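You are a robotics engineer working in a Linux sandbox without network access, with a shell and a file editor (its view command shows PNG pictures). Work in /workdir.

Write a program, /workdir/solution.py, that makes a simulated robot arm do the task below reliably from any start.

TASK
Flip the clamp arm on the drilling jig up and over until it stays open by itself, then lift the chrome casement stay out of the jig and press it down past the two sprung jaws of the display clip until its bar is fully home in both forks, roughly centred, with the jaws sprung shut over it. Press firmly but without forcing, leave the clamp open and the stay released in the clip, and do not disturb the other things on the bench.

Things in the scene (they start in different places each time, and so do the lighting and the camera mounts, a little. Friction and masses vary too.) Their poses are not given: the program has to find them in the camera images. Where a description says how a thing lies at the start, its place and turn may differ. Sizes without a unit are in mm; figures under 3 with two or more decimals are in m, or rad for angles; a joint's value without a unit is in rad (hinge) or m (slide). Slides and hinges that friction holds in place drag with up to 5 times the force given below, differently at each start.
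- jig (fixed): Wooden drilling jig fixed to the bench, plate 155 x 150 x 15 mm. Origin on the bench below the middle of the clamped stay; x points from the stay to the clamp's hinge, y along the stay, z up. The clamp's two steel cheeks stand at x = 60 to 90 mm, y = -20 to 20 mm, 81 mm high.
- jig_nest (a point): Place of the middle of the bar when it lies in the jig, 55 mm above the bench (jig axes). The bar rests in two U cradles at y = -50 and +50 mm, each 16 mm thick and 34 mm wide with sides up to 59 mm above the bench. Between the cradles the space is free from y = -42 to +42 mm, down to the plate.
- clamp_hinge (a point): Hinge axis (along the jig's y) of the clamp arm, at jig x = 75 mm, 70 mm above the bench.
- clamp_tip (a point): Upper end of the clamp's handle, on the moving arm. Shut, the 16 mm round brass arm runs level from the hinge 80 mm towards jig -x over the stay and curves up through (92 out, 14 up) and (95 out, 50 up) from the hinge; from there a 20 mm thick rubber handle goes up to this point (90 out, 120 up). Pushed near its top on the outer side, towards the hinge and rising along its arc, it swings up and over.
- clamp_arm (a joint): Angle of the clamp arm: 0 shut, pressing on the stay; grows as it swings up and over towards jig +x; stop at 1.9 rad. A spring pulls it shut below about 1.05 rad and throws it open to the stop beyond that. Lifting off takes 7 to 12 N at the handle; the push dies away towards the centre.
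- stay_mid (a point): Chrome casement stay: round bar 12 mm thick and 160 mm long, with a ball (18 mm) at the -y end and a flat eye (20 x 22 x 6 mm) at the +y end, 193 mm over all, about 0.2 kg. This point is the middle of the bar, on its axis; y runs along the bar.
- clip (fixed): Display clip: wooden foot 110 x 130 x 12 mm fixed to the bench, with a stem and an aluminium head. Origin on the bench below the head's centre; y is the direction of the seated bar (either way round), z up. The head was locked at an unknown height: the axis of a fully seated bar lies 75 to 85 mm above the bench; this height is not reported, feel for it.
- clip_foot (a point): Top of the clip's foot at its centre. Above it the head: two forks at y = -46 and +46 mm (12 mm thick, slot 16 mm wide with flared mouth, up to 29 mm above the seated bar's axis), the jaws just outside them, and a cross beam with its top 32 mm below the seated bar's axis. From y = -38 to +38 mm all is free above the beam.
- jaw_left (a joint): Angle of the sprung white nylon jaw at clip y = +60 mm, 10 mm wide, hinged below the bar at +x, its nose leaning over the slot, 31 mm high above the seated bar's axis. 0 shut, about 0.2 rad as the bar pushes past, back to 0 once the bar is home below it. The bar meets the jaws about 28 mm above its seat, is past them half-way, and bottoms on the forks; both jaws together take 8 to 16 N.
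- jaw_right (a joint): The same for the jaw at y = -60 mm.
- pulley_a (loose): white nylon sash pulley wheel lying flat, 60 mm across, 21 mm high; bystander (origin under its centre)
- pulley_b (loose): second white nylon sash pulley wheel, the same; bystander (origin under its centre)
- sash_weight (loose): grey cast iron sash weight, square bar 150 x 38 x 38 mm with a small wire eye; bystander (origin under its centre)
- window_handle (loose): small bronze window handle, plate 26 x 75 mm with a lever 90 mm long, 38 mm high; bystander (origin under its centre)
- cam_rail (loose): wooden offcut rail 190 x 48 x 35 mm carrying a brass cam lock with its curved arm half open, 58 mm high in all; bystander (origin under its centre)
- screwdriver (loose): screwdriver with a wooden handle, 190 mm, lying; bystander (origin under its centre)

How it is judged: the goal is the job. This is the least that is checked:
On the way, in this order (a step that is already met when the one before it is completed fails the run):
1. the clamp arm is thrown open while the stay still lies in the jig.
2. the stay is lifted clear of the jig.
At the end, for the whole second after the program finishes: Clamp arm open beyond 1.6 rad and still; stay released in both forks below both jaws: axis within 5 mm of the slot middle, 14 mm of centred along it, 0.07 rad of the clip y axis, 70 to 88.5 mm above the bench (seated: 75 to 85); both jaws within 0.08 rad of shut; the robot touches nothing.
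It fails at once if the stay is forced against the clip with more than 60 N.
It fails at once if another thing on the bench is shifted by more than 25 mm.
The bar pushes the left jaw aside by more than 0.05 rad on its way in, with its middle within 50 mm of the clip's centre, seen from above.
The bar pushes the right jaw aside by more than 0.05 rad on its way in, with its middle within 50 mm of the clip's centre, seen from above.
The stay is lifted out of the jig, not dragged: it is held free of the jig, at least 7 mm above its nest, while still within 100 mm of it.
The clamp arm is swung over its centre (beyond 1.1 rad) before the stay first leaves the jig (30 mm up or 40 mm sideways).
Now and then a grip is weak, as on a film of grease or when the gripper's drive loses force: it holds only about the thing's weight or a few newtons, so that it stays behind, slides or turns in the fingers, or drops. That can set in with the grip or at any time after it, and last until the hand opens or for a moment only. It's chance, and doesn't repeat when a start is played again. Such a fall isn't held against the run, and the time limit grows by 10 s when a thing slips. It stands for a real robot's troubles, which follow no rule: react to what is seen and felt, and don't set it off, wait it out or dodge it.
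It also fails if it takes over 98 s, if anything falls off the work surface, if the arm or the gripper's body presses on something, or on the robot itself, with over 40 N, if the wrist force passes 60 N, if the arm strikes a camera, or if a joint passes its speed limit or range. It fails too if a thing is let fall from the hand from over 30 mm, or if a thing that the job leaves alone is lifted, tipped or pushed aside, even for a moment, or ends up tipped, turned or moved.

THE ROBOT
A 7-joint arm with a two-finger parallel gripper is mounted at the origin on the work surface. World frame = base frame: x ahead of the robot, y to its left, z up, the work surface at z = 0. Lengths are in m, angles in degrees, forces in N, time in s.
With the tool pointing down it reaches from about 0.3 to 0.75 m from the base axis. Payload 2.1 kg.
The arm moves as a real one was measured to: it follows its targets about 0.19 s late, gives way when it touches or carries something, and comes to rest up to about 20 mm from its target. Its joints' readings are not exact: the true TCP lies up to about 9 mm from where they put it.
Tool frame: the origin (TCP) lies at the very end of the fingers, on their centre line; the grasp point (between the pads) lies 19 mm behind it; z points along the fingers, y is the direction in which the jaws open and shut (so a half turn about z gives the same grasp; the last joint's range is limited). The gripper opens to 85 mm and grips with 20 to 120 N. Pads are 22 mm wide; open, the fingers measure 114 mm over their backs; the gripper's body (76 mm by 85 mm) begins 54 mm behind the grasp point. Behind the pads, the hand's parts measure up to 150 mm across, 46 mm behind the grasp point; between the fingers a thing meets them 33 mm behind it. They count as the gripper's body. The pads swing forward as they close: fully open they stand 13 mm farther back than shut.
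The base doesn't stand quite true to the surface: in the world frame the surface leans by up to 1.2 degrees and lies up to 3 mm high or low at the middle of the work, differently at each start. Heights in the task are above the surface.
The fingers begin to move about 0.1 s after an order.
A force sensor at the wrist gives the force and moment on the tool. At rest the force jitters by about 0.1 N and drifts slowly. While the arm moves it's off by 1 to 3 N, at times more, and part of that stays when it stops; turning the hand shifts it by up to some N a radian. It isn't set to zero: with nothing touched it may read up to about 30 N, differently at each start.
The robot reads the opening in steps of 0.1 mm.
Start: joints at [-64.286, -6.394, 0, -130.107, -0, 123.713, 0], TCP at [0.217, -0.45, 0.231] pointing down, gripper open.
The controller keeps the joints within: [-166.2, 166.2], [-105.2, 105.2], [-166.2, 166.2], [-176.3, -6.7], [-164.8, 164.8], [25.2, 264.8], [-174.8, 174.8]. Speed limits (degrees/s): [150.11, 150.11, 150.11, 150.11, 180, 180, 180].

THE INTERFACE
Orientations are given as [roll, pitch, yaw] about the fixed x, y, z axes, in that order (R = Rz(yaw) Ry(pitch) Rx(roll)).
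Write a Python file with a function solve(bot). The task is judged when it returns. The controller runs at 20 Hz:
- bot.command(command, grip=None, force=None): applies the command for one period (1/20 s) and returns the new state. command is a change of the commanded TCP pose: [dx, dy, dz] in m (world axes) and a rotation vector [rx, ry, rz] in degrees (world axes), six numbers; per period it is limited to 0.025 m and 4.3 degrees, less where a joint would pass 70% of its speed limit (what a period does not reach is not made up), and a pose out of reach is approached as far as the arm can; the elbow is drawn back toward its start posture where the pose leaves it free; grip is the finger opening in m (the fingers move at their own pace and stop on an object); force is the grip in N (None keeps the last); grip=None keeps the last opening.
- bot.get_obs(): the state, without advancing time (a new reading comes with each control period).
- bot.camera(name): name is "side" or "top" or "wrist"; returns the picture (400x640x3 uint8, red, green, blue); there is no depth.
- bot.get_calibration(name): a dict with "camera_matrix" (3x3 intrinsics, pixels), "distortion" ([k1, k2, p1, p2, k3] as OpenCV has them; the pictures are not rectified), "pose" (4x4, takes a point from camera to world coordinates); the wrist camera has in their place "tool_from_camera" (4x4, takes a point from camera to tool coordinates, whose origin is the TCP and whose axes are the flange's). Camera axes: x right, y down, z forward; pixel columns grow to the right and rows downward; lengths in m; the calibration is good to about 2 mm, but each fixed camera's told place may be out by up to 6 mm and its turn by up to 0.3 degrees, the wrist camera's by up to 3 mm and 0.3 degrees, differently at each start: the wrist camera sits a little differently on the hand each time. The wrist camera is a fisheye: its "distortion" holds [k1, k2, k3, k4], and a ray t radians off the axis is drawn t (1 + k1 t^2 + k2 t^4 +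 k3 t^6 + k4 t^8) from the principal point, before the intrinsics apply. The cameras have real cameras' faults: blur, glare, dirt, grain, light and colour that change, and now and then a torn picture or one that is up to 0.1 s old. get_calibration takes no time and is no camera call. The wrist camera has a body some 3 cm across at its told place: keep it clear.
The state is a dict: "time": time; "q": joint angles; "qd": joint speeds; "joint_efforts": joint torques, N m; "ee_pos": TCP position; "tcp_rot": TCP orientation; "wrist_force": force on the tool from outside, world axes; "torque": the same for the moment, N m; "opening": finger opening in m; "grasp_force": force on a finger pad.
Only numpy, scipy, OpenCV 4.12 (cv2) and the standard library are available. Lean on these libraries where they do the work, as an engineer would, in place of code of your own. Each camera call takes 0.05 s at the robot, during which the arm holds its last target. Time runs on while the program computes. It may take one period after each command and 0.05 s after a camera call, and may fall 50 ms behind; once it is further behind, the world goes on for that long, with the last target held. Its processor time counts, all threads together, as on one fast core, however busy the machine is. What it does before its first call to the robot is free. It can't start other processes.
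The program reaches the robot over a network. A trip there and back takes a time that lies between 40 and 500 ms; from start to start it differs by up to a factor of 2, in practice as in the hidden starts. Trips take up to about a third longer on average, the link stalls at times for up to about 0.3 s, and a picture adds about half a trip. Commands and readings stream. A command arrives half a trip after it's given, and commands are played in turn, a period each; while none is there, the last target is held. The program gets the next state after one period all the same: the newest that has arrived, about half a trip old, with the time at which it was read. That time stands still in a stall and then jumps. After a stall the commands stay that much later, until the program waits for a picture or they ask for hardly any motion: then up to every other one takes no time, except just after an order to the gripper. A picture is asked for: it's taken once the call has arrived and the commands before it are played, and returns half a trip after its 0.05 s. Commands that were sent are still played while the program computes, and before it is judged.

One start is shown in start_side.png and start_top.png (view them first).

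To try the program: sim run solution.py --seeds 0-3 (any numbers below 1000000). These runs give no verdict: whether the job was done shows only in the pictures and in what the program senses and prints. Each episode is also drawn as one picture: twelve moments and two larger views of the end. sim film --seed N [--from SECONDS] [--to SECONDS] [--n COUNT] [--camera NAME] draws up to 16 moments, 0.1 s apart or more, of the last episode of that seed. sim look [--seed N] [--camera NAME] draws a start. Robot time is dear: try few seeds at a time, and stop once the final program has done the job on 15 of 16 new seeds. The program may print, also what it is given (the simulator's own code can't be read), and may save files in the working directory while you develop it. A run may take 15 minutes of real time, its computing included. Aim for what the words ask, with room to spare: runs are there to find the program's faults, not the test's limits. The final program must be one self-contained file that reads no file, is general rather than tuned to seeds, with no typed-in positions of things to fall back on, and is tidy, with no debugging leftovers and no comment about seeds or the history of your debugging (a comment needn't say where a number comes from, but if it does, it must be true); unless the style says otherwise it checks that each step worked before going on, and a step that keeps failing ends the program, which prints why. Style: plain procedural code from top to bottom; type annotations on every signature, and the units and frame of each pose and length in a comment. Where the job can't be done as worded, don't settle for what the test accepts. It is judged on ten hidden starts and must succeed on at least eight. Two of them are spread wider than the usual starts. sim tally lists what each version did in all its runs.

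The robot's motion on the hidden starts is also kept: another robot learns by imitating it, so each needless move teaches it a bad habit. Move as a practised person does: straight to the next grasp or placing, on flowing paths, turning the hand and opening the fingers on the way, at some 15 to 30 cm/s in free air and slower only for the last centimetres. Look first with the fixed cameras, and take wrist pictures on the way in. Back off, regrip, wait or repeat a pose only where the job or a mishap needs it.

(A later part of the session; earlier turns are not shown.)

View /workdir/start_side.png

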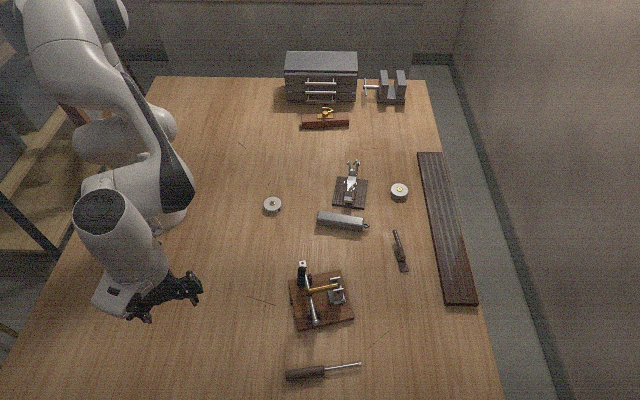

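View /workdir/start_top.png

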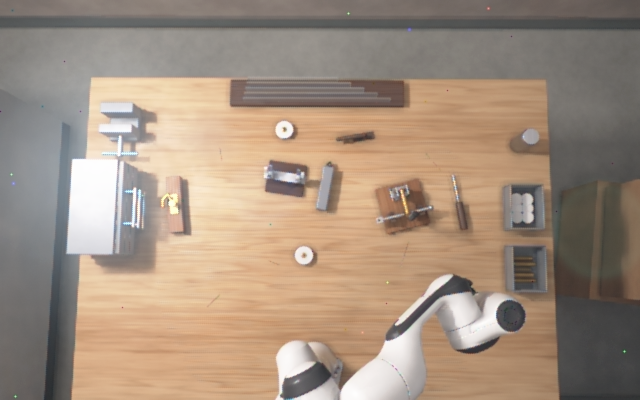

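```bash
cd /workdir; cat > solution.py <<'E'
"""Open the jig's clamp, lift out the casement stay and press it into the display clip.

Units are m, rad, N and s unless a comment says otherwise.
A "frame" is a 4x4 matrix that takes points from a thing's own axes to the world.
A "hand pose" is the TCP's [x, y, z, roll, pitch, yaw] in the world frame.
"""
from collections import deque
from dataclasses import dataclass, field
from typing import Any, Callable

import cv2
import numpy as np
from scipy.ndimage import convolve1d
from scipy.optimize import differential_evolution
from scipy.spatial.transform import Rotation

Array = np.ndarray
MM = 0.001
PERIOD = 0.05

# Sizes in m, in the axes of the thing they belong to.
NEST = MM * np.array([0, 0, 55])    # middle of the clamped bar, jig axes
HINGE = MM * np.array([75, 0, 70])  # clamp hinge, jig axes
CLAMP_STOP = 1.9                    # rad, angle of the open clamp arm
SEAT_HEIGHT = 0.080                 # nominal axis height of the seated bar, clip axes
GRIP_DEPTH = 0.014                  # bar axis behind the TCP, tool axes
FINGER_BACK = 0.008                 # back of a shut fingertip from the TCP, tool y
OPENING = 0.045                     # finger opening round the bar
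HELD_OPENING = (0.008, 0.016)       # openings that mean the bar is between the pads
WORK_AREA = (0.30, 0.76, -0.45, 0.45)  # x and y limits of the search, world frame

FAST, SLOW = 0.28, 0.07             # m/s, in free air and near contact
TURN_RATE = 1.1                     # rad/s
WRIST_RANGE = np.radians(162)       # usable turn of the hand from the radial direction
GRIP_FORCE = 80.0
PRESS_FORCE = 24.0
BUMP_FORCE = 25.0


class Failure(Exception):
    """A step could not be done; the message says why."""


@dataclass
class View:
    """A picture free of lens distortion."""
    image: Array
    valid: Array  # 1 where the picture shows the scene
    lens: Array   # 3x3 intrinsics, pixels
    frame: Array  # camera to world


@dataclass
class Arm:
    """The robot with its latest state and what it has been told."""
    bot: Any
    state: dict
    goal: Array    # hand pose that is wanted
    target: Array  # hand pose that was commanded: the goal plus the trim
    trim: Array = field(default_factory=lambda: np.zeros(6))  # m and rad, world frame
    trail: deque = field(default_factory=lambda: deque(maxlen=20))  # the latest goals


# ---------------------------------------------------------------- geometry

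def frame_of(position: Any, angles: Any) -> Array:
    """Frame from a position (m) and roll, pitch, yaw (rad), both in the parent's axes."""
    frame = np.eye(4)
    frame[:3, :3] = Rotation.from_euler("xyz", angles).as_matrix()
    frame[:3, 3] = position
    return frame


def carry_over(frame: Array, points: Any) -> Array:
    """Points (m) taken from a frame's own axes to its parent's."""
    return np.asarray(points) @ frame[:3, :3].T + frame[:3, 3]


def wrap(angle: Any) -> Any:
    """The same angle within -pi to pi."""
    return (angle + np.pi) % (2 * np.pi) - np.pi


def measured_pose(state: dict) -> Array:
    """Hand pose that the joint readings give."""
    return np.r_[state["ee_pos"], np.radians(state["tcp_rot"])]


def tool_frame(state: dict) -> Array:
    """Tool frame that the joint readings give."""
    return frame_of(state["ee_pos"], np.radians(state["tcp_rot"]))


def hand_at(position: Array, yaw: float, pitch: float = 0.0) -> Array:
    """Hand pose with the fingers down and the TCP at a world position (m)."""
    return np.r_[position, np.pi, pitch, yaw]


def raised(pose: Array, height: float) -> Array:
    """A hand pose moved up by a height (m)."""
    return pose + [0, 0, height, 0, 0, 0]


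def yaw_along(frame: Array, present_yaw: float) -> float:
    """The nearest hand yaw in the wrist's range that lays tool x along a frame's y."""
    along = np.arctan2(frame[1, 1], frame[0, 1])
    radial = np.arctan2(frame[1, 3], frame[0, 3])
    options = [radial + wrap(yaw - radial) for yaw in (along, along + np.pi)]
    return min((yaw for yaw in options if abs(yaw - radial) < WRIST_RANGE),
               key=lambda yaw: abs(yaw - present_yaw))


# ---------------------------------------------------------------- outlines
# An outline has a row [start xyz, end xyz, radius] (m, the thing's own axes) for each
# sharp edge (radius 0) and each round rod.

def rim(x0: float, x1: float, y0: float, y1: float, z: float) -> list:
    """Outline rows of a level rectangle, in the unit of the arguments."""
    corners = [[x0, y0, z], [x1, y0, z], [x1, y1, z], [x0, y1, z]]
    return [corners[i - 1] + corners[i] + [0] for i in range(4)]


def placed(outline: Array, frame: Array) -> Array:
    """An outline taken from a frame's own axes to its parent's."""
    return np.c_[carry_over(frame, outline[:, :3]), carry_over(frame, outline[:, 3:6]), outline[:, 6]]


def clamp_frame(angle: float) -> Array:
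    """Frame of the clamp arm in jig axes, with its origin on the hinge."""
    return frame_of(HINGE, [0, angle, 0])


STAY = MM * np.array([[0, -72, 0, 0, 80, 0, 6], [0, -88, 0, 0, -76, 0, 8]] + rim(-10, 10, 80, 102, 3))
CLAMP = MM * np.array([[0, 0, 0, -75, 0, 0, 8], [-95, 0, 50, -90, 0, 120, 10]])
PLATE = MM * np.array(rim(-50, 105, -75, 75, 15))
STAY_IN_JIG = frame_of(NEST, [0, 0, 0])
JIG_SHUT = np.vstack([PLATE, placed(STAY, STAY_IN_JIG), placed(CLAMP, clamp_frame(0))])
JIG_OPEN = np.vstack([PLATE, placed(STAY, STAY_IN_JIG), placed(CLAMP, clamp_frame(CLAMP_STOP))])
CLIP = MM * np.array([[x, -65, 12, x, 65, 12, 0] for x in (-55, 55)]
                     + [[22 * side, y, 12, 55 * side, y, 12, 0] for side in (-1, 1) for y in (-65, 65)]
                     + [[x, -38, 48, x, 38, 48, 0] for x in (-15, 15)])


# ---------------------------------------------------------------- vision

def project(view: View, points: Array) -> Array:
    """Pixels at which points (m, in the axes that the view's frame leads to) appear."""
    matrix = view.lens @ np.linalg.inv(view.frame)[:3]
    rays = points @ matrix[:, :3].T + matrix[:, 3]
    return (rays[..., :2] / np.maximum(rays[..., 2:], MM)).astype(np.float32)


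def fixed_view(bot: Any, name: str) -> View:
    """A picture from one of the fixed cameras."""
    calibration = bot.get_calibration(name)
    image = cv2.undistort(bot.camera(name), calibration["camera_matrix"], calibration["distortion"])
    return View(image, np.ones(image.shape[:2], np.uint8), calibration["camera_matrix"], calibration["pose"])


def wrist_view(arm: Arm) -> View:
    """A wrist picture redrawn as a pinhole picture, with the gripper masked out."""
    image = arm.bot.camera("wrist")
    arm.state = arm.bot.get_obs()
    calibration = arm.bot.get_calibration("wrist")
    lens = np.array([[250.0, 0, 360], [0, 250, 270], [0, 0, 1]])
    maps = cv2.fisheye.initUndistortRectifyMap(calibration["camera_matrix"], calibration["distortion"],
                                               np.eye(3), lens, (720, 440), cv2.CV_16SC2)
    valid = cv2.remap(np.ones(image.shape[:2], np.uint8), *maps, cv2.INTER_NEAREST)
    view = View(cv2.remap(image, *maps, cv2.INTER_LINEAR), valid, lens, calibration["tool_from_camera"])
    half = arm.state["opening"] / 2 + 0.016
    gripper = np.array([[-0.012, -half, 0.003], [-0.012, half, 0.003], [-0.02, 0.08, -0.055],  # m, tool axes
                        [-0.02, 0.08, -0.1], [-0.02, -0.08, -0.1], [-0.02, -0.08, -0.055]])
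    cv2.fillPoly(valid, [project(view, gripper).astype(np.int32)], 0)
    view.frame = tool_frame(arm.state) @ view.frame
    return view


def edge_field(image: Array, valid: Array, blur: float) -> Array:
    """Per pixel, edge strength relative to the surroundings times (cos, sin) of twice the edge normal's angle."""
    smooth = cv2.GaussianBlur(np.log(image.astype(np.float32) + 20), (0, 0), blur)
    gx, gy = cv2.Sobel(smooth, -1, 1, 0, scale=1 / 8), cv2.Sobel(smooth, -1, 0, 1, scale=1 / 8)
    xx, yy, xy = (cv2.transform(product, np.ones((1, 3))) for product in (gx * gx, gy * gy, gx * gy))
    inside = cv2.erode(valid, np.ones((7, 7), np.uint8))
    strength = np.sqrt(xx + yy) * inside + 1e-6
    weight = inside / (strength * (0.5 * strength + cv2.blur(strength, (21, 21)) + 0.01))
    return np.dstack([(xx - yy) * weight, 2 * xy * weight])


def edge_code(tangents: Array) -> Array:
    """What the edge field holds on unit edges with these directions in the picture."""
    twice = 2 * np.arctan2(tangents[:, 1], tangents[:, 0])
    return -np.c_[np.cos(twice), np.sin(twice)].astype(np.float32)


def edge_points(outline: Array, eye: Array, spacing: float) -> tuple[Array, Array]:
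    """Points (m) and tangents along an outline as seen from the eye, all in the outline's axes."""
    points, tangents = [], []
    for row in outline:
        start, span, radius = row[:3], row[3:6] - row[:3], row[6]
        count = max(2, round(np.linalg.norm(span) / spacing))
        aside = np.cross(span, eye - start)
        for offset in (-radius, radius) if radius else (0,):
            points.append(start + np.outer((np.arange(count) + 0.5) / count, span)
                          + offset * aside / np.linalg.norm(aside))
            tangents.append(np.tile(span / np.linalg.norm(span), (count, 1)))
    return np.vstack(points), np.vstack(tangents)


def search(views: list[View], outline: Array, area: tuple, cell: float, yaws: Array,
           count: int) -> list[tuple[float, Array]]:
    """The best few (score, frame) for a thing's level edges on a grid over the bench.

    area is (x0, x1, y0, y1) and cell the grid's pitch, both in m in the world frame.
    """
    points, tangents = edge_points(outline[outline[:, 2] == outline[:, 5]], np.array([0, 0, 10.0]), 1.5 * cell)
    pad = int(np.linalg.norm(points[:, :2], axis=1).max() / cell) + 2
    nx, ny = int((area[1] - area[0]) / cell), int((area[3] - area[2]) / cell)
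    x, y = np.meshgrid(area[0] + cell * np.arange(-pad, nx + pad), area[2] + cell * np.arange(-pad, ny + pad))
    levels = np.round(points[:, 2], 2)
    plans = {}
    for level in np.unique(levels):
        plane = np.dstack([x, y, np.full_like(x, points[levels == level, 2].mean())])
        fields = []
        for view in views:
            pixels = project(view, plane)
            fields.append(edge_field(cv2.remap(view.image, pixels, None, cv2.INTER_LINEAR),
                                     cv2.remap(view.valid, pixels, None, cv2.INTER_NEAREST), 0.6))
        plans[level] = cv2.split(cv2.GaussianBlur(np.mean(fields, axis=0), (0, 0), 0.7))
    scores = np.zeros((len(yaws), ny, nx), np.float32)
    for score, yaw in zip(scores, yaws):
        turn = Rotation.from_euler("z", yaw)
        cells = np.round(turn.apply(points)[:, :2] / cell).astype(int) + pad
        for (i, j), code, level in zip(cells, edge_code(turn.apply(tangents)), levels):
            for weight, plan in zip(code, plans[level]):
                score += weight * plan[j:j + ny, i:i + nx]
    best, found = scores.max(axis=0) / len(points), []
    for _ in range(count):
        j, i = np.unravel_index(best.argmax(), best.shape)
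        position = [area[0] + i * cell, area[2] + j * cell, 0]
        found.append((float(best[j, i]), frame_of(position, [0, 0, yaws[scores[:, j, i].argmax()]])))
        cv2.circle(best, (int(i), int(j)), int(0.03 / cell), -1, -1)
    return found


def fit(view: View, outline: Array, guess: Array, reach: Any) -> tuple[float, Array]:
    """(score, frame) that best lays an outline on the picture's edges.

    reach bounds the shift (m) along and the turn (rad) about each axis of the guessed frame.
    """
    local = View(view.image, view.valid, view.lens, np.linalg.inv(guess) @ view.frame)
    points, tangents = edge_points(outline, local.frame[:3, 3], 0.005)
    codes = edge_code(project(local, points + 0.005 * tangents) - project(local, points))
    edges = edge_field(view.image, view.valid, 0.8)

    def cost(shares: Array, blurred: Array) -> Array:
        shares = shares.T.reshape(-1, 6)
        moves = shares * reach
        moved = points @ Rotation.from_euler("xyz", moves[:, 3:]).as_matrix().transpose(0, 2, 1) + moves[:, None, :3]
        seen = cv2.remap(blurred, project(local, moved), None, cv2.INTER_LINEAR)
        return 0.01 * (shares ** 2).sum(axis=1) - seen.reshape(len(moves), -1) @ codes.ravel() / len(codes)

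    best = np.zeros(6)
    for blur, span in ((3.0, 1.0), (1.5, 0.4), (0.6, 0.16)):
        result = differential_evolution(cost, np.c_[best - span, best + span], (cv2.GaussianBlur(edges, (0, 0), blur),),
                                        popsize=12, maxiter=25, tol=0, polish=False, x0=best,
                                        vectorized=True, updating="deferred", seed=0)
        best = result.x
    move = best * reach
    return -result.fun, guess @ frame_of(move[:3], move[3:])


# ---------------------------------------------------------------- motion

def step(arm: Arm, goal: Array, grip: float | None = None, trimmed: Any = 1.0) -> None:
    """Head for a hand pose for one period, trimming out the arm's standing error.

    The error is taken to the nearest of the latest goals, so that mere lag does not count.
    trimmed weights the six axes; it is 0 for those that press on something.
    """
    arm.goal = goal
    arm.trail.append(goal)
    errors = np.array(arm.trail) - measured_pose(arm.state)
    errors[:, 3:] = wrap(errors[:, 3:])
    error = errors[np.linalg.norm(errors * [1, 1, 1, 0.1, 0.1, 0.1], axis=1).argmin()]
    if np.abs(arm.state["qd"]).max() < 25:
        limit = np.array([0.02, 0.02, 0.02, 0.05, 0.05, 0.05])
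        arm.trim = np.clip(arm.trim + 0.06 * np.multiply(trimmed, error), -limit, limit)
    target = goal + arm.trim
    turn = Rotation.from_euler("xyz", target[3:]) * Rotation.from_euler("xyz", arm.target[3:]).inv()
    arm.state = arm.bot.command(np.r_[target[:3] - arm.target[:3], turn.as_rotvec(degrees=True)],
                                grip=grip, force=GRIP_FORCE)
    arm.target = target


def move(arm: Arm, route: list[tuple[Array, float]], grip: float | None = None, trimmed: Any = 1.0,
         stop: Callable[[], bool] | None = None) -> bool:
    """Flow through (hand pose, speed in m/s) waypoints; False if stop() cut the move short."""
    poses = np.array([arm.goal] + [pose for pose, _ in route])
    legs = np.diff(poses, axis=0)
    durations = np.maximum(np.linalg.norm(legs[:, :3], axis=1) / [speed for _, speed in route],
                           np.linalg.norm(legs[:, 3:], axis=1) / TURN_RATE)
    times = np.r_[0, np.cumsum(durations + 1e-6)]
    window = np.hanning(13)
    ticks = PERIOD * np.arange(-4, times[-1] / PERIOD + 6)
    path = np.column_stack([np.interp(ticks, times, axis) for axis in poses.T])
    for goal in convolve1d(path, window / window.sum(), axis=0, mode="nearest"):
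        step(arm, goal, grip, trimmed)
        if stop and stop():
            return False
    return True


def settle(arm: Arm, tolerance: float, trimmed: Any = 1.0) -> None:
    """Hold the goal until the TCP has slowed down within a tolerance (m) of it, for 2 s at most."""
    for _ in range(40):
        if np.linalg.norm(arm.goal[:3] - arm.state["ee_pos"]) < tolerance and np.abs(arm.state["qd"]).max() < 4:
            return
        step(arm, arm.goal, trimmed=trimmed)


def look(arm: Arm) -> View:
    """A wrist picture, taken as the arm comes to rest."""
    for _ in range(4):
        step(arm, arm.goal)
    return wrist_view(arm)


def holding(arm: Arm) -> bool:
    """Whether the fingers stand as they do with the bar between them."""
    return HELD_OPENING[0] < arm.state["opening"] < HELD_OPENING[1]


# ---------------------------------------------------------------- the job
FIXTURE_REACH = [0.025, 0.025, 0.015, 0.02, 0.02, 0.13]


def survey(bot: Any) -> tuple[Array, Array]:
    """Frames of the jig and the clip from the fixed cameras."""
    yaws = np.radians(np.arange(-90, 90, 6))
    for _ in range(3):
        views = [fixed_view(bot, "top"), fixed_view(bot, "side")]
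        clip_score, clip = search(views, CLIP, WORK_AREA, 0.004, yaws, 1)[0]
        for jig_score, jig in search(views, JIG_SHUT, WORK_AREA, 0.004, yaws, 4):
            if clip_score > 0.3 and jig_score > 0.18 and np.linalg.norm(jig[:3, 3] - clip[:3, 3]) > 0.12:
                return jig, clip
    raise Failure("the fixed cameras do not show both the jig and the clip")


def view_pose(frame: Array, yaw: float, offset: Any, ahead: float) -> Array:
    """Hand pose at an offset (m) in a frame, moved ahead (m) along tool x."""
    return hand_at(carry_over(frame, offset) + ahead * np.array([np.cos(yaw), np.sin(yaw), 0]), yaw)


def solve(bot: Any) -> None:
    jig, clip = survey(bot)
    state = bot.get_obs()
    pose = measured_pose(state)
    pose[3] %= 2 * np.pi
    arm = Arm(bot, state, pose, pose)
    yaw = yaw_along(jig, pose[5])
    move(arm, [(view_pose(jig, yaw, [-0.06, 0, 0.225], 0.05), FAST)], grip=0.0)
    score, jig = fit(look(arm), JIG_SHUT, jig, FIXTURE_REACH)
    yaw = yaw_along(jig, yaw)
    arc = [hand_at(carry_over(jig, carry_over(clamp_frame(a), [-0.101, 0, 0.1]) - [FINGER_BACK, 0, 0]), yaw)
           for a in np.linspace(0, 1.3, 14)]
    behind = hand_at(arc[0][:3] - 0.025 * jig[:3, 0], yaw)
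    move(arm, [(behind, 0.18), (arc[0], SLOW)] + [(p, 0.12) for p in arc[1:]], trimmed=0)
    move(arm, [(raised(arc[-1], 0.025), FAST), (view_pose(jig, yaw, [0.01, 0, 0.22], 0.03), FAST)], grip=OPENING)
    view = look(arm)
    fit(view, JIG_SHUT, jig, FIXTURE_REACH)
    score, jig = fit(view, JIG_OPEN, jig, FIXTURE_REACH)
    stay = jig @ STAY_IN_JIG
    yaw = yaw_along(jig, yaw)
    grasp = raised(hand_at(stay[:3, 3], yaw), -GRIP_DEPTH)
    move(arm, [(raised(grasp, 0.1), FAST), (raised(grasp, 0.03), 0.18), (grasp, SLOW)])
    settle(arm, 0.004)
    for _ in range(30):
        step(arm, arm.goal, 0.0, 0)
        if arm.state["grasp_force"] > 30:
            break
    in_hand = np.linalg.inv(tool_frame(arm.state)) @ stay
    print(in_hand.round(4))
    yaw = yaw_along(clip, yaw)
    over = view_pose(clip, yaw, [0, 0, 0.15], 0.02)
    move(arm, [(raised(grasp, 0.02), 0.12), (raised(grasp, 0.14), FAST), (over, FAST)])
    view = look(arm)
    score, clip = fit(view, CLIP, clip, FIXTURE_REACH)
    score, seen = fit(view, STAY, tool_frame(arm.state) @ in_hand, [0.005, 0.02, 0.015, 0.3, 0.0, 0.03])
    print((np.linalg.inv(tool_frame(arm.state)) @ seen).round(4))
    yaw = yaw_along(clip, yaw)
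    seat = view_pose(clip, yaw, [0, 0, SEAT_HEIGHT - GRIP_DEPTH], -in_hand[0, 3])
    rest = arm.state["wrist_force"]
    move(arm, [(raised(seat, 0.06), 0.15), (raised(seat, 0.035), SLOW)])
    move(arm, [(raised(seat, -0.04), 0.03)], trimmed=0, stop=lambda: (arm.state["wrist_force"] - rest)[2] > PRESS_FORCE)
    wrist_view(arm)
    here = measured_pose(arm.state)
    here[3] %= 2 * np.pi
    move(arm, [(here - arm.trim, SLOW)], trimmed=0)
    for _ in range(8):
        step(arm, arm.goal, OPENING, 0)
    move(arm, [(raised(arm.goal, 0.06), 0.2), (view_pose(clip, yaw, [-0.05, 0, 0.16], 0.04), FAST)])
    view = look(arm)
    score, clip = fit(view, CLIP, clip, FIXTURE_REACH)
    score, seen = fit(view, STAY, clip @ frame_of([0, 0, 0.09], [0, 0, 0]), [0.004, 0.02, 0.025, 0.2, 0.0, 0.03])
    print((np.linalg.inv(clip) @ seen).round(4))
E
cat > hook.py <<'E'

# ---- development recorder
import pickle as _pk, time as _tm, traceback as _tb
_solve=solve;_fit=fit;_step=step;_L=dict(log=[],fits=[],pics=[]);_B=[None]
def _d(T): return np.r_[T[:3,3]*1e3,Rotation.from_matrix(T[:3,:3]).as_euler('xyz',degrees=True)].round(1)
def fit(view,outline,guess,reach,*a,**k):
    s,T=_fit(view,outline,guess,reach,*a,**k)
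    nm=[n for n,v in globals().items() if v is outline]
    _L['fits'].append((dict(view.__dict__),outline,guess,reach,s,T,_B[0].get_obs()))
    print('t=%.1f fit'%_B[0].get_obs()['time'],nm[:1],round(s,2),_d(T),'moved',_d(np.linalg.inv(guess)@T))
    return s,T
def step(arm,goal,*a,**k):
    _step(arm,goal,*a,**k);_L['log'].append((goal,arm.target,arm.state))
class _Bot:
    def __init__(s,b):s.b=b;s.n=0
    def __getattr__(s,n):return getattr(s.b,n)
    def camera(s,n):
        im=s.b.camera(n);_L['pics'].append((n,im,s.b.get_obs(),s.b.get_calibration(n)));return im
    def command(s,c,grip=None,force=None):
        if 'sabotage' in globals(): grip,force=sabotage(s.b.get_obs(),grip,force)
        return s.b.command(c,grip=grip,force=force)
def solve(bot):
    np.set_printoptions(suppress=True,linewidth=200);_B[0]=bot
    try:_solve(_Bot(bot))
    except Exception:print(_tb.format_exc())
    _pk.dump(_L,open('/workdir/data/last.pkl','wb'))
E
cat > r.sh <<'E'
#!/bin/bash
cat solution.py hook.py $SAB > dev.py
for s in "$@"; do sim run dev.py --seeds $s | grep -v '^1 run'; mv data/last.pkl data/r$s.pkl; done
E
chmod +x r.sh
cat > show.py <<'E'
import sys,pickle,numpy as np
np.set_printoptions(precision=1,suppress=True,linewidth=220,floatmode='fixed',sign=' ')
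L=pickle.load(open(f'data/r{sys.argv[1]}.pkl','rb'))['log'];a,b,n=float(sys.argv[2]),float(sys.argv[3]),int(sys.argv[4]);f0=L[0][2]['wrist_force']
for k,(g,t,o) in enumerate(L):
    if a<=o['time']<=b and k%n==0:
        e=np.r_[(o['ee_pos']-g[:3])*1e3,(o['tcp_rot']-np.degrees(g[3:])+180)%360-180]
        print('%.2f'%o['time'],g[:3]*1e3,'err',e,'trim',(t-g)[:3]*1e3,'F',o['wrist_force']-f0,'%.1f %.0f qd%.0f'%(o['opening']*1e3,o['grasp_force'],abs(o['qd']).max()))
E
cat > fits.py <<'E'
import sys,pickle,cv2,numpy as np,solution as S
rows=[]
for s in sys.argv[1:]:
    ims=[];last=None
    for v,M,G,reach,sc,T,o in pickle.load(open(f'data/r{s}.pkl','rb'))['fits']:
        v=S.View(**v)
        if last is None or not np.array_equal(last,v.image):
            im=cv2.resize(v.image[...,::-1],None,fx=1.5,fy=1.5);ims.append(im);last=v.image;c=0
        P,D=S.edge_points(M,(np.linalg.inv(T)@v.frame)[:3,3],.007)
        for u in S.project(v,S.carry_over(T,P)):cv2.circle(im,tuple(np.clip(np.round((u+.5)*1.5-.5),-9,2000).astype(int).tolist()),1,[(0,255,0),(255,0,0),(0,0,255),(255,0,255)][c%4],-1)
        c+=1;cv2.putText(im,f'{s} t{o["time"]:.0f} {sc:.2f}',(380,100+16*c),0,.5,(0,0,0))
    rows+=[i[80:520,370:810] for i in ims]
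while len(rows)%4:rows.append(rows[0]*0)
cv2.imwrite('m.png',np.vstack([np.hstack(rows[i:i+4]) for i in range(0,len(rows),4)]))
E
./r.sh 0; python3 show.py 0 0 40 3; python3 fits.py 0
```

View /workdir/m.png

```text
seed 0: ran (24.34 s, 1.07 s of it while the program computed)
  peaks (forces smoothed over 0.04 s; joint_speed as a share of its limit): {'wrist_N': 34.73, 'joint_speed': 0.34}
  printed:
    t=4.5 fit ['JIG_SHUT'] 0.5 [513.2 154.    5.   -0.1  -0.5 -19.2] moved [  1.  -12.2   5.   -0.1  -0.5  -1.2]
    t=9.3 fit ['JIG_SHUT'] 0.45 [514.6 150.6  12.8  -0.4  -0.7 -18.9] moved [ 2.5 -2.8  7.8 -0.3 -0.1  0.4]
    t=9.4 fit ['JIG_OPEN'] 0.59 [514.3 152.3   1.5  -0.1  -0.7 -19.4] moved [ 1.6 -1.3 -3.5 -0.1 -0.2 -0.1]
    [[ 0.0045 -1.     -0.0055 -0.    ]
     [-0.9998 -0.0046  0.018  -0.0026]
     [-0.018   0.0055 -0.9998 -0.0133]
     [ 0.      0.      0.      1.    ]]
    t=15.0 fit ['CLIP'] 0.83 [ 498.6 -154.7   -5.3    0.1   -0.3    9.7] moved [-2.3 -4.3 -5.3  0.1 -0.3 -2.3]
    t=15.1 fit ['STAY'] 0.45 [ 500.8 -158.2  142.6    9.    -0.6   11.4] moved [ -0.5   9.6 -15.6   9.2   0.    0.9]
    [[-0.011  -0.988   0.1539 -0.0095]
     [-0.9998  0.0136  0.016  -0.0024]
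     [-0.0179 -0.1537 -0.988   0.0024]
     [ 0.      0.      0.      1.    ]]
    t=22.8 fit ['CLIP'] 0.89 [ 496.1 -155.7   -2.6    0.3    0.7   10. ] moved [-2.6 -0.5  2.8  0.2  1.   0.3]
    t=22.9 fit ['STAY'] 0.52 [ 499.  -147.    74.4    2.7    0.7   10.6] moved [  3.5   8.4 -13.    2.4   0.    0.6]
    [[ 0.9999 -0.0101  0.0004  0.0035]
     [ 0.0101  0.999  -0.0427  0.0084]
     [-0.      0.0427  0.9991  0.077 ]
     [ 0.      0.      0.      1.    ]]
seed 0 drawn, picture: /workdir/pics/film_18_0.png
1.00 [ 216.8 -450.0  228.2] err [-0.1 -0.1 -0.0  0.0  0.0  0.0] trim [ 0.0  0.0 -0.0] F [ 0.0  0.0  0.0] 85.4 0 qd0
1.19 [ 219.1 -444.1  228.2] err [-2.3 -6.0  0.0 -0.0  0.0  0.4] trim [ 0.0  0.0  0.0] F [-0.1 -0.0  0.1] 85.4 0 qd0
1.33 [ 227.9 -421.4  228.0] err [-11.1 -28.7   0.2   0.0   0.0   2.1] trim [ 0.0  0.1  0.0] F [-0.1 -0.0 -0.0] 84.9 0 qd0
1.45 [ 242.0 -384.9  227.8] err [-25.2 -65.3   0.3   0.0   0.0   4.9] trim [ 0.0  0.1  0.0] F [-0.0  0.1  0.0] 69.7 0 qd0
1.62 [ 257.1 -345.7  227.6] err [ -38.2 -101.6   -0.8   -0.0    0.2    7.7] trim [ 0.0  0.1  0.0] F [-0.6 -0.6  0.6] 44.0 0 qd13
1.78 [ 272.2 -306.5  227.4] err [ -42.2 -121.6   -4.6   -0.3    0.9    8.8] trim [-0.2  0.3  0.4] F [-1.8 -0.8 -0.5] 18.9 0 qd36
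1.90 [ 287.4 -267.3  227.2] err [ -42.4 -134.0   -5.7   -0.4    1.2    9.9] trim [-0.2  0.3  0.4] F [ 0.3 -0.8 -0.3] 1.2 0 qd43
2.08 [ 302.5 -228.1  227.0] err [ -33.3 -122.2   -3.6   -0.6    1.1    9.6] trim [-0.2  0.3  0.4] F [ 0.1  0.0 -0.1] 0.0 0 qd45
2.23 [ 317.6 -189.0  226.8] err [ -35.9 -126.1   -1.2   -0.7    0.6   10.4] trim [-0.2  0.3  0.4] F [-0.3  0.2  0.4] 0.0 0 qd35
2.38 [ 332.8 -149.8  226.6] err [ -39.7 -131.8   -0.4   -0.5    0.2   10.5] trim [-0.2  0.3  0.4] F [-1.1 -0.5  0.1] 0.0 0 qd42
2.52 [ 347.9 -110.6  226.3] err [ -40.1 -134.8   -1.1   -0.3    0.1   10.7] trim [-0.2  0.3  0.4] F [-0.6 -0.4 -0.3] 0.0 0 qd48
2.65 [363.0 -71.4 226.1] err [ -40.9 -137.2   -1.4   -0.3   -0.0   11.0] trim [-0.2  0.3  0.4] F [ 0.4  0.0 -0.1] 0.0 0 qd51
2.82 [378.1 -32.2 225.9] err [ -39.5 -130.7   -0.8   -0.3   -0.2   10.7] trim [-0.2  0.3  0.4] F [ 0.4  0.4 -0.1] 0.0 0 qd52
2.97 [ 393.3    6.9  225.7] err [ -40.6 -130.0   -0.2   -0.2   -0.5   10.7] trim [-0.2  0.3  0.4] F [ 0.5  0.5  0.5] 0.0 0 qd53
3.12 [ 408.4   46.1  225.5] err [ -43.3 -127.4   -1.5   -0.2   -0.7   10.4] trim [-0.2  0.3  0.4] F [ 0.3  0.2 -0.3] 0.0 0 qd55
3.23 [ 423.5   85.1  225.3] err [ -51.7 -138.3   -2.7   -0.2   -0.9   11.2] trim [-0.2  0.3  0.4] F [ 0.6 -0.4 -0.9] 0.0 0 qd55
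3.39 [ 436.2  118.2  225.1] err [ -53.1 -131.6   -0.9    0.1   -1.5   10.5] trim [-0.2  0.3  0.4] F [-0.6 -0.3  0.2] 0.0 0 qd57
3.52 [ 442.5  134.5  225.0] err [ -48.5 -114.1    1.1    0.4   -1.8    9.0] trim [-0.2  0.3  0.4] F [ 0.7  0.1 -0.5] 0.0 0 qd58
3.73 [ 443.5  137.0  225.0] err [-32.2 -61.2   2.3   0.2  -1.4   4.9] trim [-0.2  0.3  0.4] F [ 0.2  0.3  0.1] 0.0 0 qd57
3.84 [ 443.5  137.0  225.0] err [-23.3 -35.7   2.5   0.1  -1.3   3.1] trim [-0.2  0.3  0.4] F [ 0.8  0.9  0.3] 0.0 0 qd50
4.67 [ 443.6  137.3  224.5] err [-6.7 -3.0 -1.2 -1.2 -0.6  0.8] trim [-0.2  0.3  0.4] F [ 0.1 -0.2 -0.3] 0.0 0 qd1
4.78 [ 445.0  141.6  218.8] err [-8.2 -7.0  4.6 -1.2 -0.6  0.9] trim [-0.2  0.3  0.4] F [ 0.0 -0.1 -0.1] 0.0 0 qd0
4.96 [ 448.9  152.9  203.3] err [-12.1 -18.4  20.1  -1.2  -0.6   1.3] trim [-0.2  0.3  0.4] F [ 0.1 -0.0 -0.2] 0.0 0 qd3
5.12 [ 454.8  165.6  185.4] err [-17.5 -30.9  38.4  -1.0  -0.7   1.7] trim [-0.2  0.3  0.4] F [-0.3 -0.4  0.0] 0.0 0 qd12
5.26 [ 462.7  170.6  176.1] err [-23.4 -32.3  44.9  -0.6  -0.7   1.7] trim [-0.2  0.3  0.4] F [ 0.2 -1.0  0.8] 0.0 0 qd15
5.42 [ 472.4  168.5  175.3] err [-29.1 -19.8  33.6  -0.2  -0.8   1.3] trim [-0.2  0.3  0.4] F [-0.1  0.1 -0.2] 0.0 0 qd23
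5.53 [ 483.3  164.7  179.8] err [-37.6  -6.6  15.2  -0.2  -0.9   1.1] trim [-0.2  0.3  0.4] F [ 0.3  0.2  0.1] 0.0 0 qd22
5.72 [ 496.0  160.3  189.0] err [-45.0   5.8 -11.1  -0.6  -1.0   0.9] trim [-0.2  0.3  0.4] F [ 0.2 -0.0 -0.4] 0.0 0 qd18
5.87 [ 510.2  155.4  198.7] err [-49.5   9.9 -24.6  -0.8  -0.8   0.9] trim [-0.2  0.3  0.4] F [ 0.3 -0.2 -0.3] 0.0 0 qd13
6.02 [ 525.4  150.1  206.5] err [-51.6  11.8 -29.5  -0.6  -0.4   0.5] trim [-0.2  0.3  0.4] F [-7.9  1.8  2.9] -0.0 5 qd12
6.12 [ 541.4  144.5  212.2] err [-65.7  16.6 -33.0  -1.2  -0.7   0.5] trim [-0.2  0.3  0.4] F [-6.9  0.8 -1.1] -0.0 3 qd11
6.33 [ 558.0  138.7  215.7] err [-69.3  17.6 -26.4  -1.2  -0.9   0.2] trim [-0.2  0.3  0.4] F [-6.2  0.3 -0.9] -0.0 3 qd19
6.46 [ 574.8  132.8  217.0] err [-72.2  18.3 -18.7  -0.9  -0.9  -0.2] trim [-0.2  0.3  0.4] F [-5.3  0.3 -1.3] -0.0 2 qd21
6.60 [ 591.7  127.0  216.0] err [-72.7  18.3  -9.9  -0.7  -0.8  -0.7] trim [-0.2  0.3  0.4] F [-5.0 -0.3 -0.5] -0.0 2 qd22
6.72 [ 608.3  121.2  212.8] err [-74.6  18.7  -1.9  -0.5  -0.7  -0.8] trim [-0.2  0.3  0.4] F [-3.9 -0.3  0.4] -0.0 2 qd22
6.92 [ 624.2  115.6  207.5] err [-66.2  15.7   8.2  -0.3  -0.5  -0.9] trim [-0.2  0.3  0.4] F [-4.0 -0.2  1.4] -0.0 2 qd23
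7.07 [ 635.7  111.6  202.6] err [-60.1  13.7  14.1  -0.1  -0.4  -0.9] trim [-0.2  0.3  0.4] F [-2.8 -0.8  1.8] -0.0 1 qd23
7.21 [ 640.0  110.1  200.5] err [-46.7   8.9  14.9   0.2  -0.2  -1.0] trim [-0.2  0.3  0.4] F [-1.8 -0.9  1.6] -0.0 1 qd23
7.37 [ 640.3  110.0  200.3] err [-27.7   2.2  10.4   0.4  -0.1  -1.0] trim [-0.2  0.3  0.4] F [-0.1 -1.3  1.5] -0.0 1 qd21
7.52 [ 640.0  110.0  202.8] err [-12.0  -1.9   1.5   0.5   0.2  -1.0] trim [-0.1  1.6  0.5] F [ 0.9 -0.4  0.1] 0.0 0 qd16
7.65 [ 632.6  110.8  213.0] err [  3.0  -2.6 -14.9   0.4   0.2  -1.0] trim [ 0.2  2.4  0.9] F [ 0.4 -0.4 -0.3] 0.0 0 qd9
7.83 [ 607.1  113.4  223.0] err [ 31.9  -3.8 -27.9   0.3   0.1  -0.9] trim [ 0.6  2.7  1.6] F [ 0.5  0.0 -0.4] 7.2 0 qd5
7.96 [ 567.8  117.5  225.2] err [ 71.6  -6.9 -28.0   0.3  -0.1  -0.7] trim [ 0.8  2.7  2.5] F [ 0.1 -0.1 -0.2] 27.0 0 qd5
8.12 [ 532.1  121.2  225.1] err [106.3  -9.0 -22.7   0.3  -0.4  -0.4] trim [ 0.9  2.6  2.9] F [ 0.4 -0.1 -0.5] 44.9 0 qd8
8.26 [ 514.0  123.1  225.1] err [115.7  -7.0 -13.5   0.2  -0.5  -0.1] trim [ 1.2  2.1  3.1] F [ 2.3 -0.4  0.1] 45.0 0 qd22
8.42 [ 510.9  123.4  225.1] err [87.3 -0.7 -5.7 -0.6 -0.8  0.4] trim [ 1.4  1.7  3.2] F [ 0.6 -0.2  0.5] 45.0 0 qd46
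8.57 [ 510.9  123.4  225.1] err [44.7  4.1 -0.4 -1.5 -1.5  1.0] trim [ 1.4  1.7  3.2] F [-0.2 -0.0 -0.7] 45.0 0 qd45
9.44 [ 510.9  123.4  224.9] err [ 2.8 -2.4  2.3 -1.1 -1.8  0.8] trim [ 1.4  1.9  3.0] F [ 0.1  0.0  0.2] 45.0 0 qd0
9.58 [ 511.1  125.5  219.0] err [ 2.6 -4.5  8.2 -1.1 -1.8  0.8] trim [ 1.5  2.3  2.7] F [ 0.3 -0.1 -0.0] 45.0 0 qd0
9.69 [ 511.9  133.6  196.1] err [  1.9 -12.6  31.1  -1.1  -1.8   0.9] trim [ 1.5  2.6  2.3] F [ 0.3  0.0 -0.0] 45.0 0 qd0
9.88 [ 512.9  144.9  160.8] err [  1.3 -23.5  66.2  -1.0  -1.7   0.9] trim [ 1.5  3.0  1.9] F [ 0.3 -0.1  0.3] 45.0 0 qd4
10.03 [ 513.5  151.4  128.0] err [  1.3 -27.9  95.1  -0.6  -1.2   0.9] trim [ 1.1  3.2  1.7] F [ 0.4  0.4  0.3] 45.0 0 qd15
10.18 [ 513.6  152.6  100.2] err [  1.1 -23.1 108.5  -0.1  -0.6   1.4] trim [ 0.5  3.3  1.5] F [-0.0  0.0  1.3] 45.0 0 qd30
10.35 [ 513.6  152.6   77.6] err [ 0.2 -9.8 93.6  0.2  0.1  1.5] trim [ 0.5  3.3  1.5] F [ 0.2 -0.7 -0.2] 45.0 0 qd37
10.47 [ 513.6  152.6   62.5] err [-1.1 -1.4 77.2 -0.0  0.5  1.4] trim [ 0.5  3.3  1.5] F [ 0.6  0.5 -0.0] 45.0 0 qd33
10.64 [ 513.6  152.6   52.1] err [-2.1  2.3 51.8 -0.4  0.9  1.1] trim [ 0.5  3.3  1.5] F [ 0.6 -1.0 -0.5] 45.0 0 qd24
10.78 [ 513.6  152.6   45.0] err [-2.1  1.7 36.3 -0.6  1.0  0.9] trim [ 0.9  2.9  0.9] F [-0.4 -0.7 -0.4] 45.0 0 qd17
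10.94 [ 513.6  152.6   42.7] err [-1.8  1.4 21.7 -0.8  1.1  0.7] trim [ 1.2  2.6  1.0] F [ 0.5 -0.4 -0.6] 45.0 0 qd11
11.05 [ 513.6  152.6   42.5] err [-1.8  1.5 14.1 -0.8  1.1  0.7] trim [ 1.6  2.4  0.9] F [ 0.8  0.0 -0.1] 45.0 0 qd8
11.24 [ 513.6  152.6   42.5] err [-1.9  1.3  4.6 -0.7  0.9  0.6] trim [ 1.9  2.1  0.9] F [ 0.1  0.0 -0.4] 45.0 0 qd4
11.36 [ 513.6  152.6   42.5] err [-2.1  1.0  1.6 -0.6  0.8  0.5] trim [ 2.0  2.0  0.9] F [ 0.0 -0.1 -0.2] 45.0 0 qd3
11.53 [ 513.6  152.6   42.5] err [-2.1  0.6  0.7 -0.5  0.5  0.3] trim [ 2.0  2.0  0.9] F [ 0.2 -0.1  0.1] 45.0 0 qd3
11.69 [ 513.6  152.6   42.5] err [-2.1  0.4  0.7 -0.4  0.3  0.2] trim [ 2.0  2.0  0.9] F [ 0.2 -0.1  0.1] 43.6 0 qd3
11.84 [ 513.6  152.6   42.5] err [-2.1  0.4  0.6 -0.3  0.2  0.2] trim [ 2.0  2.0  0.9] F [ 0.3 -0.1 -0.0] 21.7 0 qd2
11.99 [ 513.6  152.6   42.6] err [-2.5  1.3  0.7 -0.3  0.2  0.3] trim [ 2.1  2.0  0.9] F [ 0.1 -0.2  0.6] 9.4 78 qd2
12.11 [ 513.6  152.6   45.3] err [-2.5  1.2 -2.1 -0.2  0.1  0.3] trim [ 2.6  1.7  0.8] F [-0.2  0.5  1.1] 9.4 78 qd1
12.28 [ 513.6  152.6   58.7] err [ -2.6   1.2 -15.5  -0.2   0.1   0.3] trim [ 3.1  1.5  0.7] F [-0.7  0.5  2.1] 9.4 78 qd1
12.43 [ 513.6  152.6   88.2] err [ -2.5   1.2 -44.9  -0.2   0.1   0.3] trim [ 3.5  1.3  0.7] F [-0.9  0.6  2.8] 9.4 78 qd1
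12.58 [ 513.6  152.4  127.6] err [ -2.4   1.4 -84.3  -0.1   0.0   0.3] trim [ 4.0  1.1  0.6] F [-0.8  0.8 -0.6] 9.4 78 qd1
12.74 [ 513.4  145.7  162.1] err [  -1.8    8.4 -116.7   -0.0    0.0   -0.3] trim [ 4.4  0.9  0.6] F [-2.2  0.7 -4.2] 9.4 78 qd5
12.88 [ 512.7  120.9  176.7] err [   1.8   33.0 -117.0    0.2   -0.0   -2.8] trim [ 4.7  0.6  0.6] F [-0.3  0.2 -4.5] 9.4 78 qd24
13.04 [ 511.5   81.7  175.4] err [ 10.4  70.1 -73.2   0.6  -0.2  -6.9] trim [ 4.6  0.6  0.5] F [ 1.2 -0.3 -2.5] 9.4 78 qd39
13.18 [ 510.3   39.9  171.1] err [ 14.1 107.4 -29.8   1.1  -0.3 -11.1] trim [ 4.6  0.6  0.5] F [ 0.8  1.3 -0.7] 9.4 78 qd30
13.34 [509.1  -1.8 166.9] err [ 15.9 128.3   5.0   1.8  -0.4 -12.9] trim [ 4.6  0.6  0.5] F [ 0.6  1.7 -0.4] 9.4 78 qd42
13.43 [507.9 -43.6 162.7] err [ 17.8 148.0  13.0   1.8  -0.4 -14.9] trim [ 4.6  0.6  0.5] F [ 0.0  1.7 -0.3] 9.4 78 qd55
13.62 [506.6 -85.4 158.5] err [ 13.7 129.1   8.1   0.4  -1.0 -14.2] trim [ 4.6  0.6  0.5] F [-0.4 -0.2 -3.6] 9.4 78 qd62
13.79 [ 505.4 -126.3  154.4] err [ 10.0 120.0   5.4  -0.4  -1.0 -13.8] trim [ 4.6  0.6  0.5] F [-0.4 -1.4 -2.2] 9.4 78 qd60
13.94 [ 504.5 -157.0  151.3] err [  7.4 110.0   6.1  -0.5  -0.7 -12.7] trim [ 4.6  0.6  0.5] F [-0.6  0.1 -2.7] 9.4 78 qd60
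14.06 [ 504.2 -168.6  150.1] err [  4.5  90.6   6.5  -0.4  -0.4 -10.7] trim [ 4.6  0.6  0.5] F [ 0.2  1.1 -1.9] 9.4 78 qd61
14.19 [ 504.2 -169.6  150.0] err [-0.5 56.6  4.0 -0.3 -0.2 -7.2] trim [ 4.6  0.6  0.5] F [-0.1 -0.1 -2.6] 9.4 78 qd58
14.38 [ 504.2 -169.6  150.0] err [-7.0 15.7 -1.2 -0.3  0.1 -3.5] trim [ 4.6  0.6  0.5] F [-0.2 -2.0 -2.4] 9.4 78 qd35
15.18 [ 504.1 -169.4  149.6] err [-3.8  1.1 -4.6 -0.4  0.1 -1.2] trim [ 5.1  0.5  1.1] F [-0.1  0.1 -2.4] 9.4 78 qd0
15.32 [ 503.0 -166.7  144.2] err [-2.9 -1.8  0.8 -0.4  0.1 -0.8] trim [ 5.7  0.6  1.4] F [-0.0  0.0 -2.5] 9.4 78 qd0
15.45 [ 500.6 -160.6  130.8] err [-0.4 -7.8 14.1 -0.4  0.1  0.1] trim [ 6.2  0.9  1.3] F [ 0.1  0.1 -2.5] 9.4 78 qd0
15.61 [ 498.7 -156.0  116.2] err [  1.7 -12.1  28.8  -0.3   0.2   0.9] trim [ 6.7  1.2  1.1] F [ 0.1 -0.1 -2.5] 9.4 78 qd3
15.78 [ 498.3 -155.0  105.2] err [  3.4 -12.0  38.5  -0.2   0.1   1.2] trim [ 7.1  1.4  1.0] F [ 0.0  0.2 -2.2] 9.4 78 qd5
15.92 [ 498.3 -155.0   98.2] err [ 5.4 -8.5 37.8  0.1  0.1  1.4] trim [ 7.1  1.4  1.0] F [ 0.7  0.2 -2.2] 9.4 78 qd14
16.05 [ 498.3 -155.0   95.8] err [ 4.7 -3.6 26.4  0.1  0.1  1.3] trim [ 6.6  1.5  1.3] F [ 0.0 -0.1 -2.5] 9.4 78 qd16
16.23 [ 498.3 -155.0   95.7] err [ 3.1  0.4  8.5 -0.0  0.1  1.3] trim [ 6.2  1.6  1.3] F [-0.0  0.3 -3.1] 9.4 78 qd10
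16.37 [ 498.3 -155.0   95.0] err [ 2.7 -0.3  5.6 -0.1  0.2  1.2] trim [ 6.2  1.6  1.3] F [-4.8  0.5  6.0] 9.4 79 qd3
16.48 [ 498.3 -155.0   92.4] err [ 2.1 -1.7  8.1 -0.1  0.2  1.0] trim [ 6.2  1.6  1.3] F [-4.2 -0.3  3.8] 9.4 79 qd4
16.68 [ 498.3 -155.0   88.2] err [-0.8 -2.6  8.9 -0.2  0.3  0.7] trim [ 6.2  1.6  1.3] F [-2.5 -0.2 -0.7] 9.4 78 qd3
16.82 [ 498.3 -155.0   83.7] err [-1.6 -1.9 11.3 -0.3  0.4  0.6] trim [ 6.2  1.6  1.3] F [-2.6 -0.4 -0.2] 9.4 78 qd2
16.98 [ 498.3 -155.0   79.2] err [-2.3 -1.7 14.3 -0.4  0.5  0.6] trim [ 6.2  1.6  1.3] F [-3.5 -0.7  0.3] 9.4 78 qd2
17.13 [ 498.3 -155.0   74.7] err [-3.7 -1.8 16.0 -0.4  0.5  0.5] trim [ 6.2  1.6  1.3] F [-4.4 -0.6  1.7] 9.4 78 qd2
17.27 [ 498.3 -155.0   70.2] err [-4.1 -2.1 18.4 -0.4  0.5  0.5] trim [ 6.2  1.6  1.3] F [-5.4 -0.6  4.8] 9.4 79 qd2
17.43 [ 498.3 -155.0   65.7] err [-3.9 -2.2 22.4 -0.2  0.5  0.4] trim [ 6.2  1.6  1.3] F [-5.6 -0.7  6.4] 9.4 79 qd3
17.53 [ 498.3 -155.0   61.2] err [-3.4 -2.3 26.4 -0.1  0.5  0.4] trim [ 6.2  1.6  1.3] F [-5.8 -0.6  7.4] 9.4 79 qd3
17.73 [ 498.3 -155.0   56.7] err [-2.5 -2.8 29.4  0.1  0.4  0.4] trim [ 6.2  1.6  1.3] F [-6.6 -0.2 10.4] 9.4 79 qd3
17.88 [ 498.3 -155.0   52.2] err [-2.1 -3.2 32.5  0.3  0.3  0.3] trim [ 6.2  1.6  1.3] F [-6.3 -0.2 11.1] 9.4 80 qd3
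18.02 [ 498.3 -155.0   47.7] err [-1.9 -3.2 31.8  0.3  0.3  0.4] trim [ 6.2  1.6  1.3] F [-2.6 -0.7  2.9] 9.4 79 qd8
18.17 [ 498.3 -155.0   43.2] err [-0.2 -1.5 24.9  0.4  0.2  0.6] trim [ 6.2  1.6  1.3] F [-0.4  0.6  5.5] 9.4 79 qd2
18.32 [ 498.3 -155.0   38.7] err [ 1.7 -1.4 29.6  0.7  0.0  0.7] trim [ 6.2  1.6  1.3] F [-4.3  0.2 10.6] 9.4 80 qd2
18.47 [ 498.3 -155.0   34.2] err [ 1.7 -1.4 34.0  0.7  0.1  0.7] trim [ 6.2  1.6  1.3] F [-5.6  0.5 13.5] 9.4 80 qd2
18.60 [ 498.3 -155.0   29.7] err [ 1.8 -1.4 38.4  0.7  0.1  0.6] trim [ 6.2  1.6  1.3] F [-6.9  1.1 16.4] 9.4 80 qd1
18.77 [ 498.3 -155.0   25.3] err [ 1.8 -1.4 42.7  0.8  0.1  0.6] trim [ 6.2  1.6  1.3] F [-8.5  1.5 20.3] 9.4 81 qd1
19.41 [ 498.3 -155.0   24.2] err [ 2.1 -1.3 43.5  1.0  0.2  0.5] trim [ 6.2  1.6  1.3] F [-12.9   3.0  32.2] 9.4 82 qd0
19.54 [ 498.0 -155.2   27.0] err [ 2.3 -1.1 40.7  1.0  0.2  0.5] trim [ 6.2  1.6  1.3] F [-12.9   2.8  32.1] 9.4 82 qd0
19.73 [ 497.3 -155.7   34.6] err [ 3.1 -0.6 33.1  1.1  0.3  0.3] trim [ 6.2  1.6  1.3] F [-12.8   3.0  32.0] 9.4 82 qd0
19.85 [ 496.3 -156.4   44.8] err [  4.1   0.1  22.9   1.3   0.3   0.1] trim [ 6.2  1.6  1.3] F [-12.7   2.9  31.2] 9.4 82 qd1
20.02 [ 495.3 -157.1   55.1] err [ 5.2  0.8 12.8  1.4  0.4 -0.1] trim [ 6.2  1.6  1.3] F [-11.1   2.7  26.8] 9.4 82 qd0
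20.18 [ 494.5 -157.7   63.0] err [ 6.0  1.3  5.1  1.5  0.5 -0.3] trim [ 6.2  1.6  1.3] F [-9.3  2.3 20.5] 9.4 81 qd0
20.32 [ 494.2 -157.9   66.1] err [ 6.4  1.5  2.1  1.6  0.5 -0.3] trim [ 6.2  1.6  1.3] F [-7.7  1.9 15.1] 9.4 80 qd0
20.48 [ 494.2 -157.9   66.4] err [ 6.5  1.5  1.9  1.6  0.5 -0.3] trim [ 6.2  1.6  1.3] F [-6.2  1.7  9.7] 9.4 80 qd0
20.62 [ 494.2 -157.9   66.4] err [ 6.4  1.5  1.9  1.6  0.5 -0.3] trim [ 6.2  1.6  1.3] F [-5.1  1.7  7.0] 9.4 79 qd1
20.75 [ 494.2 -157.9   66.4] err [ 6.5  1.5  1.9  1.6  0.5 -0.2] trim [ 6.2  1.6  1.3] F [-4.8  1.6  6.7] 9.4 79 qd1
20.93 [ 494.2 -157.9   66.5] err [ 6.2  1.4  1.4  1.5  0.5 -0.1] trim [ 5.8  1.5  1.2] F [-0.1  0.1 -0.3] 20.2 0 qd1
21.05 [ 494.2 -157.9   71.0] err [ 6.3  2.0 -3.1  1.5  0.4 -0.0] trim [ 4.7  1.2  1.2] F [ 0.0  0.1  0.1] 38.9 0 qd1
21.23 [ 494.1 -158.0   88.4] err [  6.5   2.5 -20.5   1.5   0.4   0.0] trim [ 3.6  0.8  1.3] F [ 0.2  0.1  0.0] 45.0 0 qd1
21.38 [ 490.3 -162.3  114.6] err [ 10.1   6.4 -46.7   1.4   0.3   0.2] trim [ 2.4  0.4  1.4] F [-0.1  0.2  0.3] 45.0 0 qd2
21.52 [ 476.8 -178.0  136.9] err [ 23.6  21.5 -68.8   1.2   0.1   0.7] trim [ 1.3  0.1  1.5] F [-0.1  0.3 -0.4] 45.0 0 qd2
21.67 [ 461.5 -195.8  149.9] err [ 38.9  38.7 -74.9   0.7  -0.1   1.2] trim [ 0.1 -0.1  1.5] F [ 0.1  0.7 -1.5] 45.0 0 qd18
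21.81 [ 455.7 -202.6  154.1] err [ 43.8  42.3 -58.8   0.3  -0.0   1.3] trim [-1.0 -0.2  1.6] F [ 1.1  1.0 -0.6] 45.0 0 qd25
21.95 [ 455.3 -203.0  154.4] err [ 37.1  31.0 -32.5   0.2  -0.1   0.2] trim [-1.2  0.1  1.5] F [ 0.7  1.4  0.4] 45.0 0 qd25
22.08 [ 455.3 -203.0  154.4] err [ 25.5  12.2 -11.5   0.3  -0.3  -0.7] trim [-2.3  1.5  1.3] F [ 0.6 -0.7  1.5] 45.0 0 qd19
```

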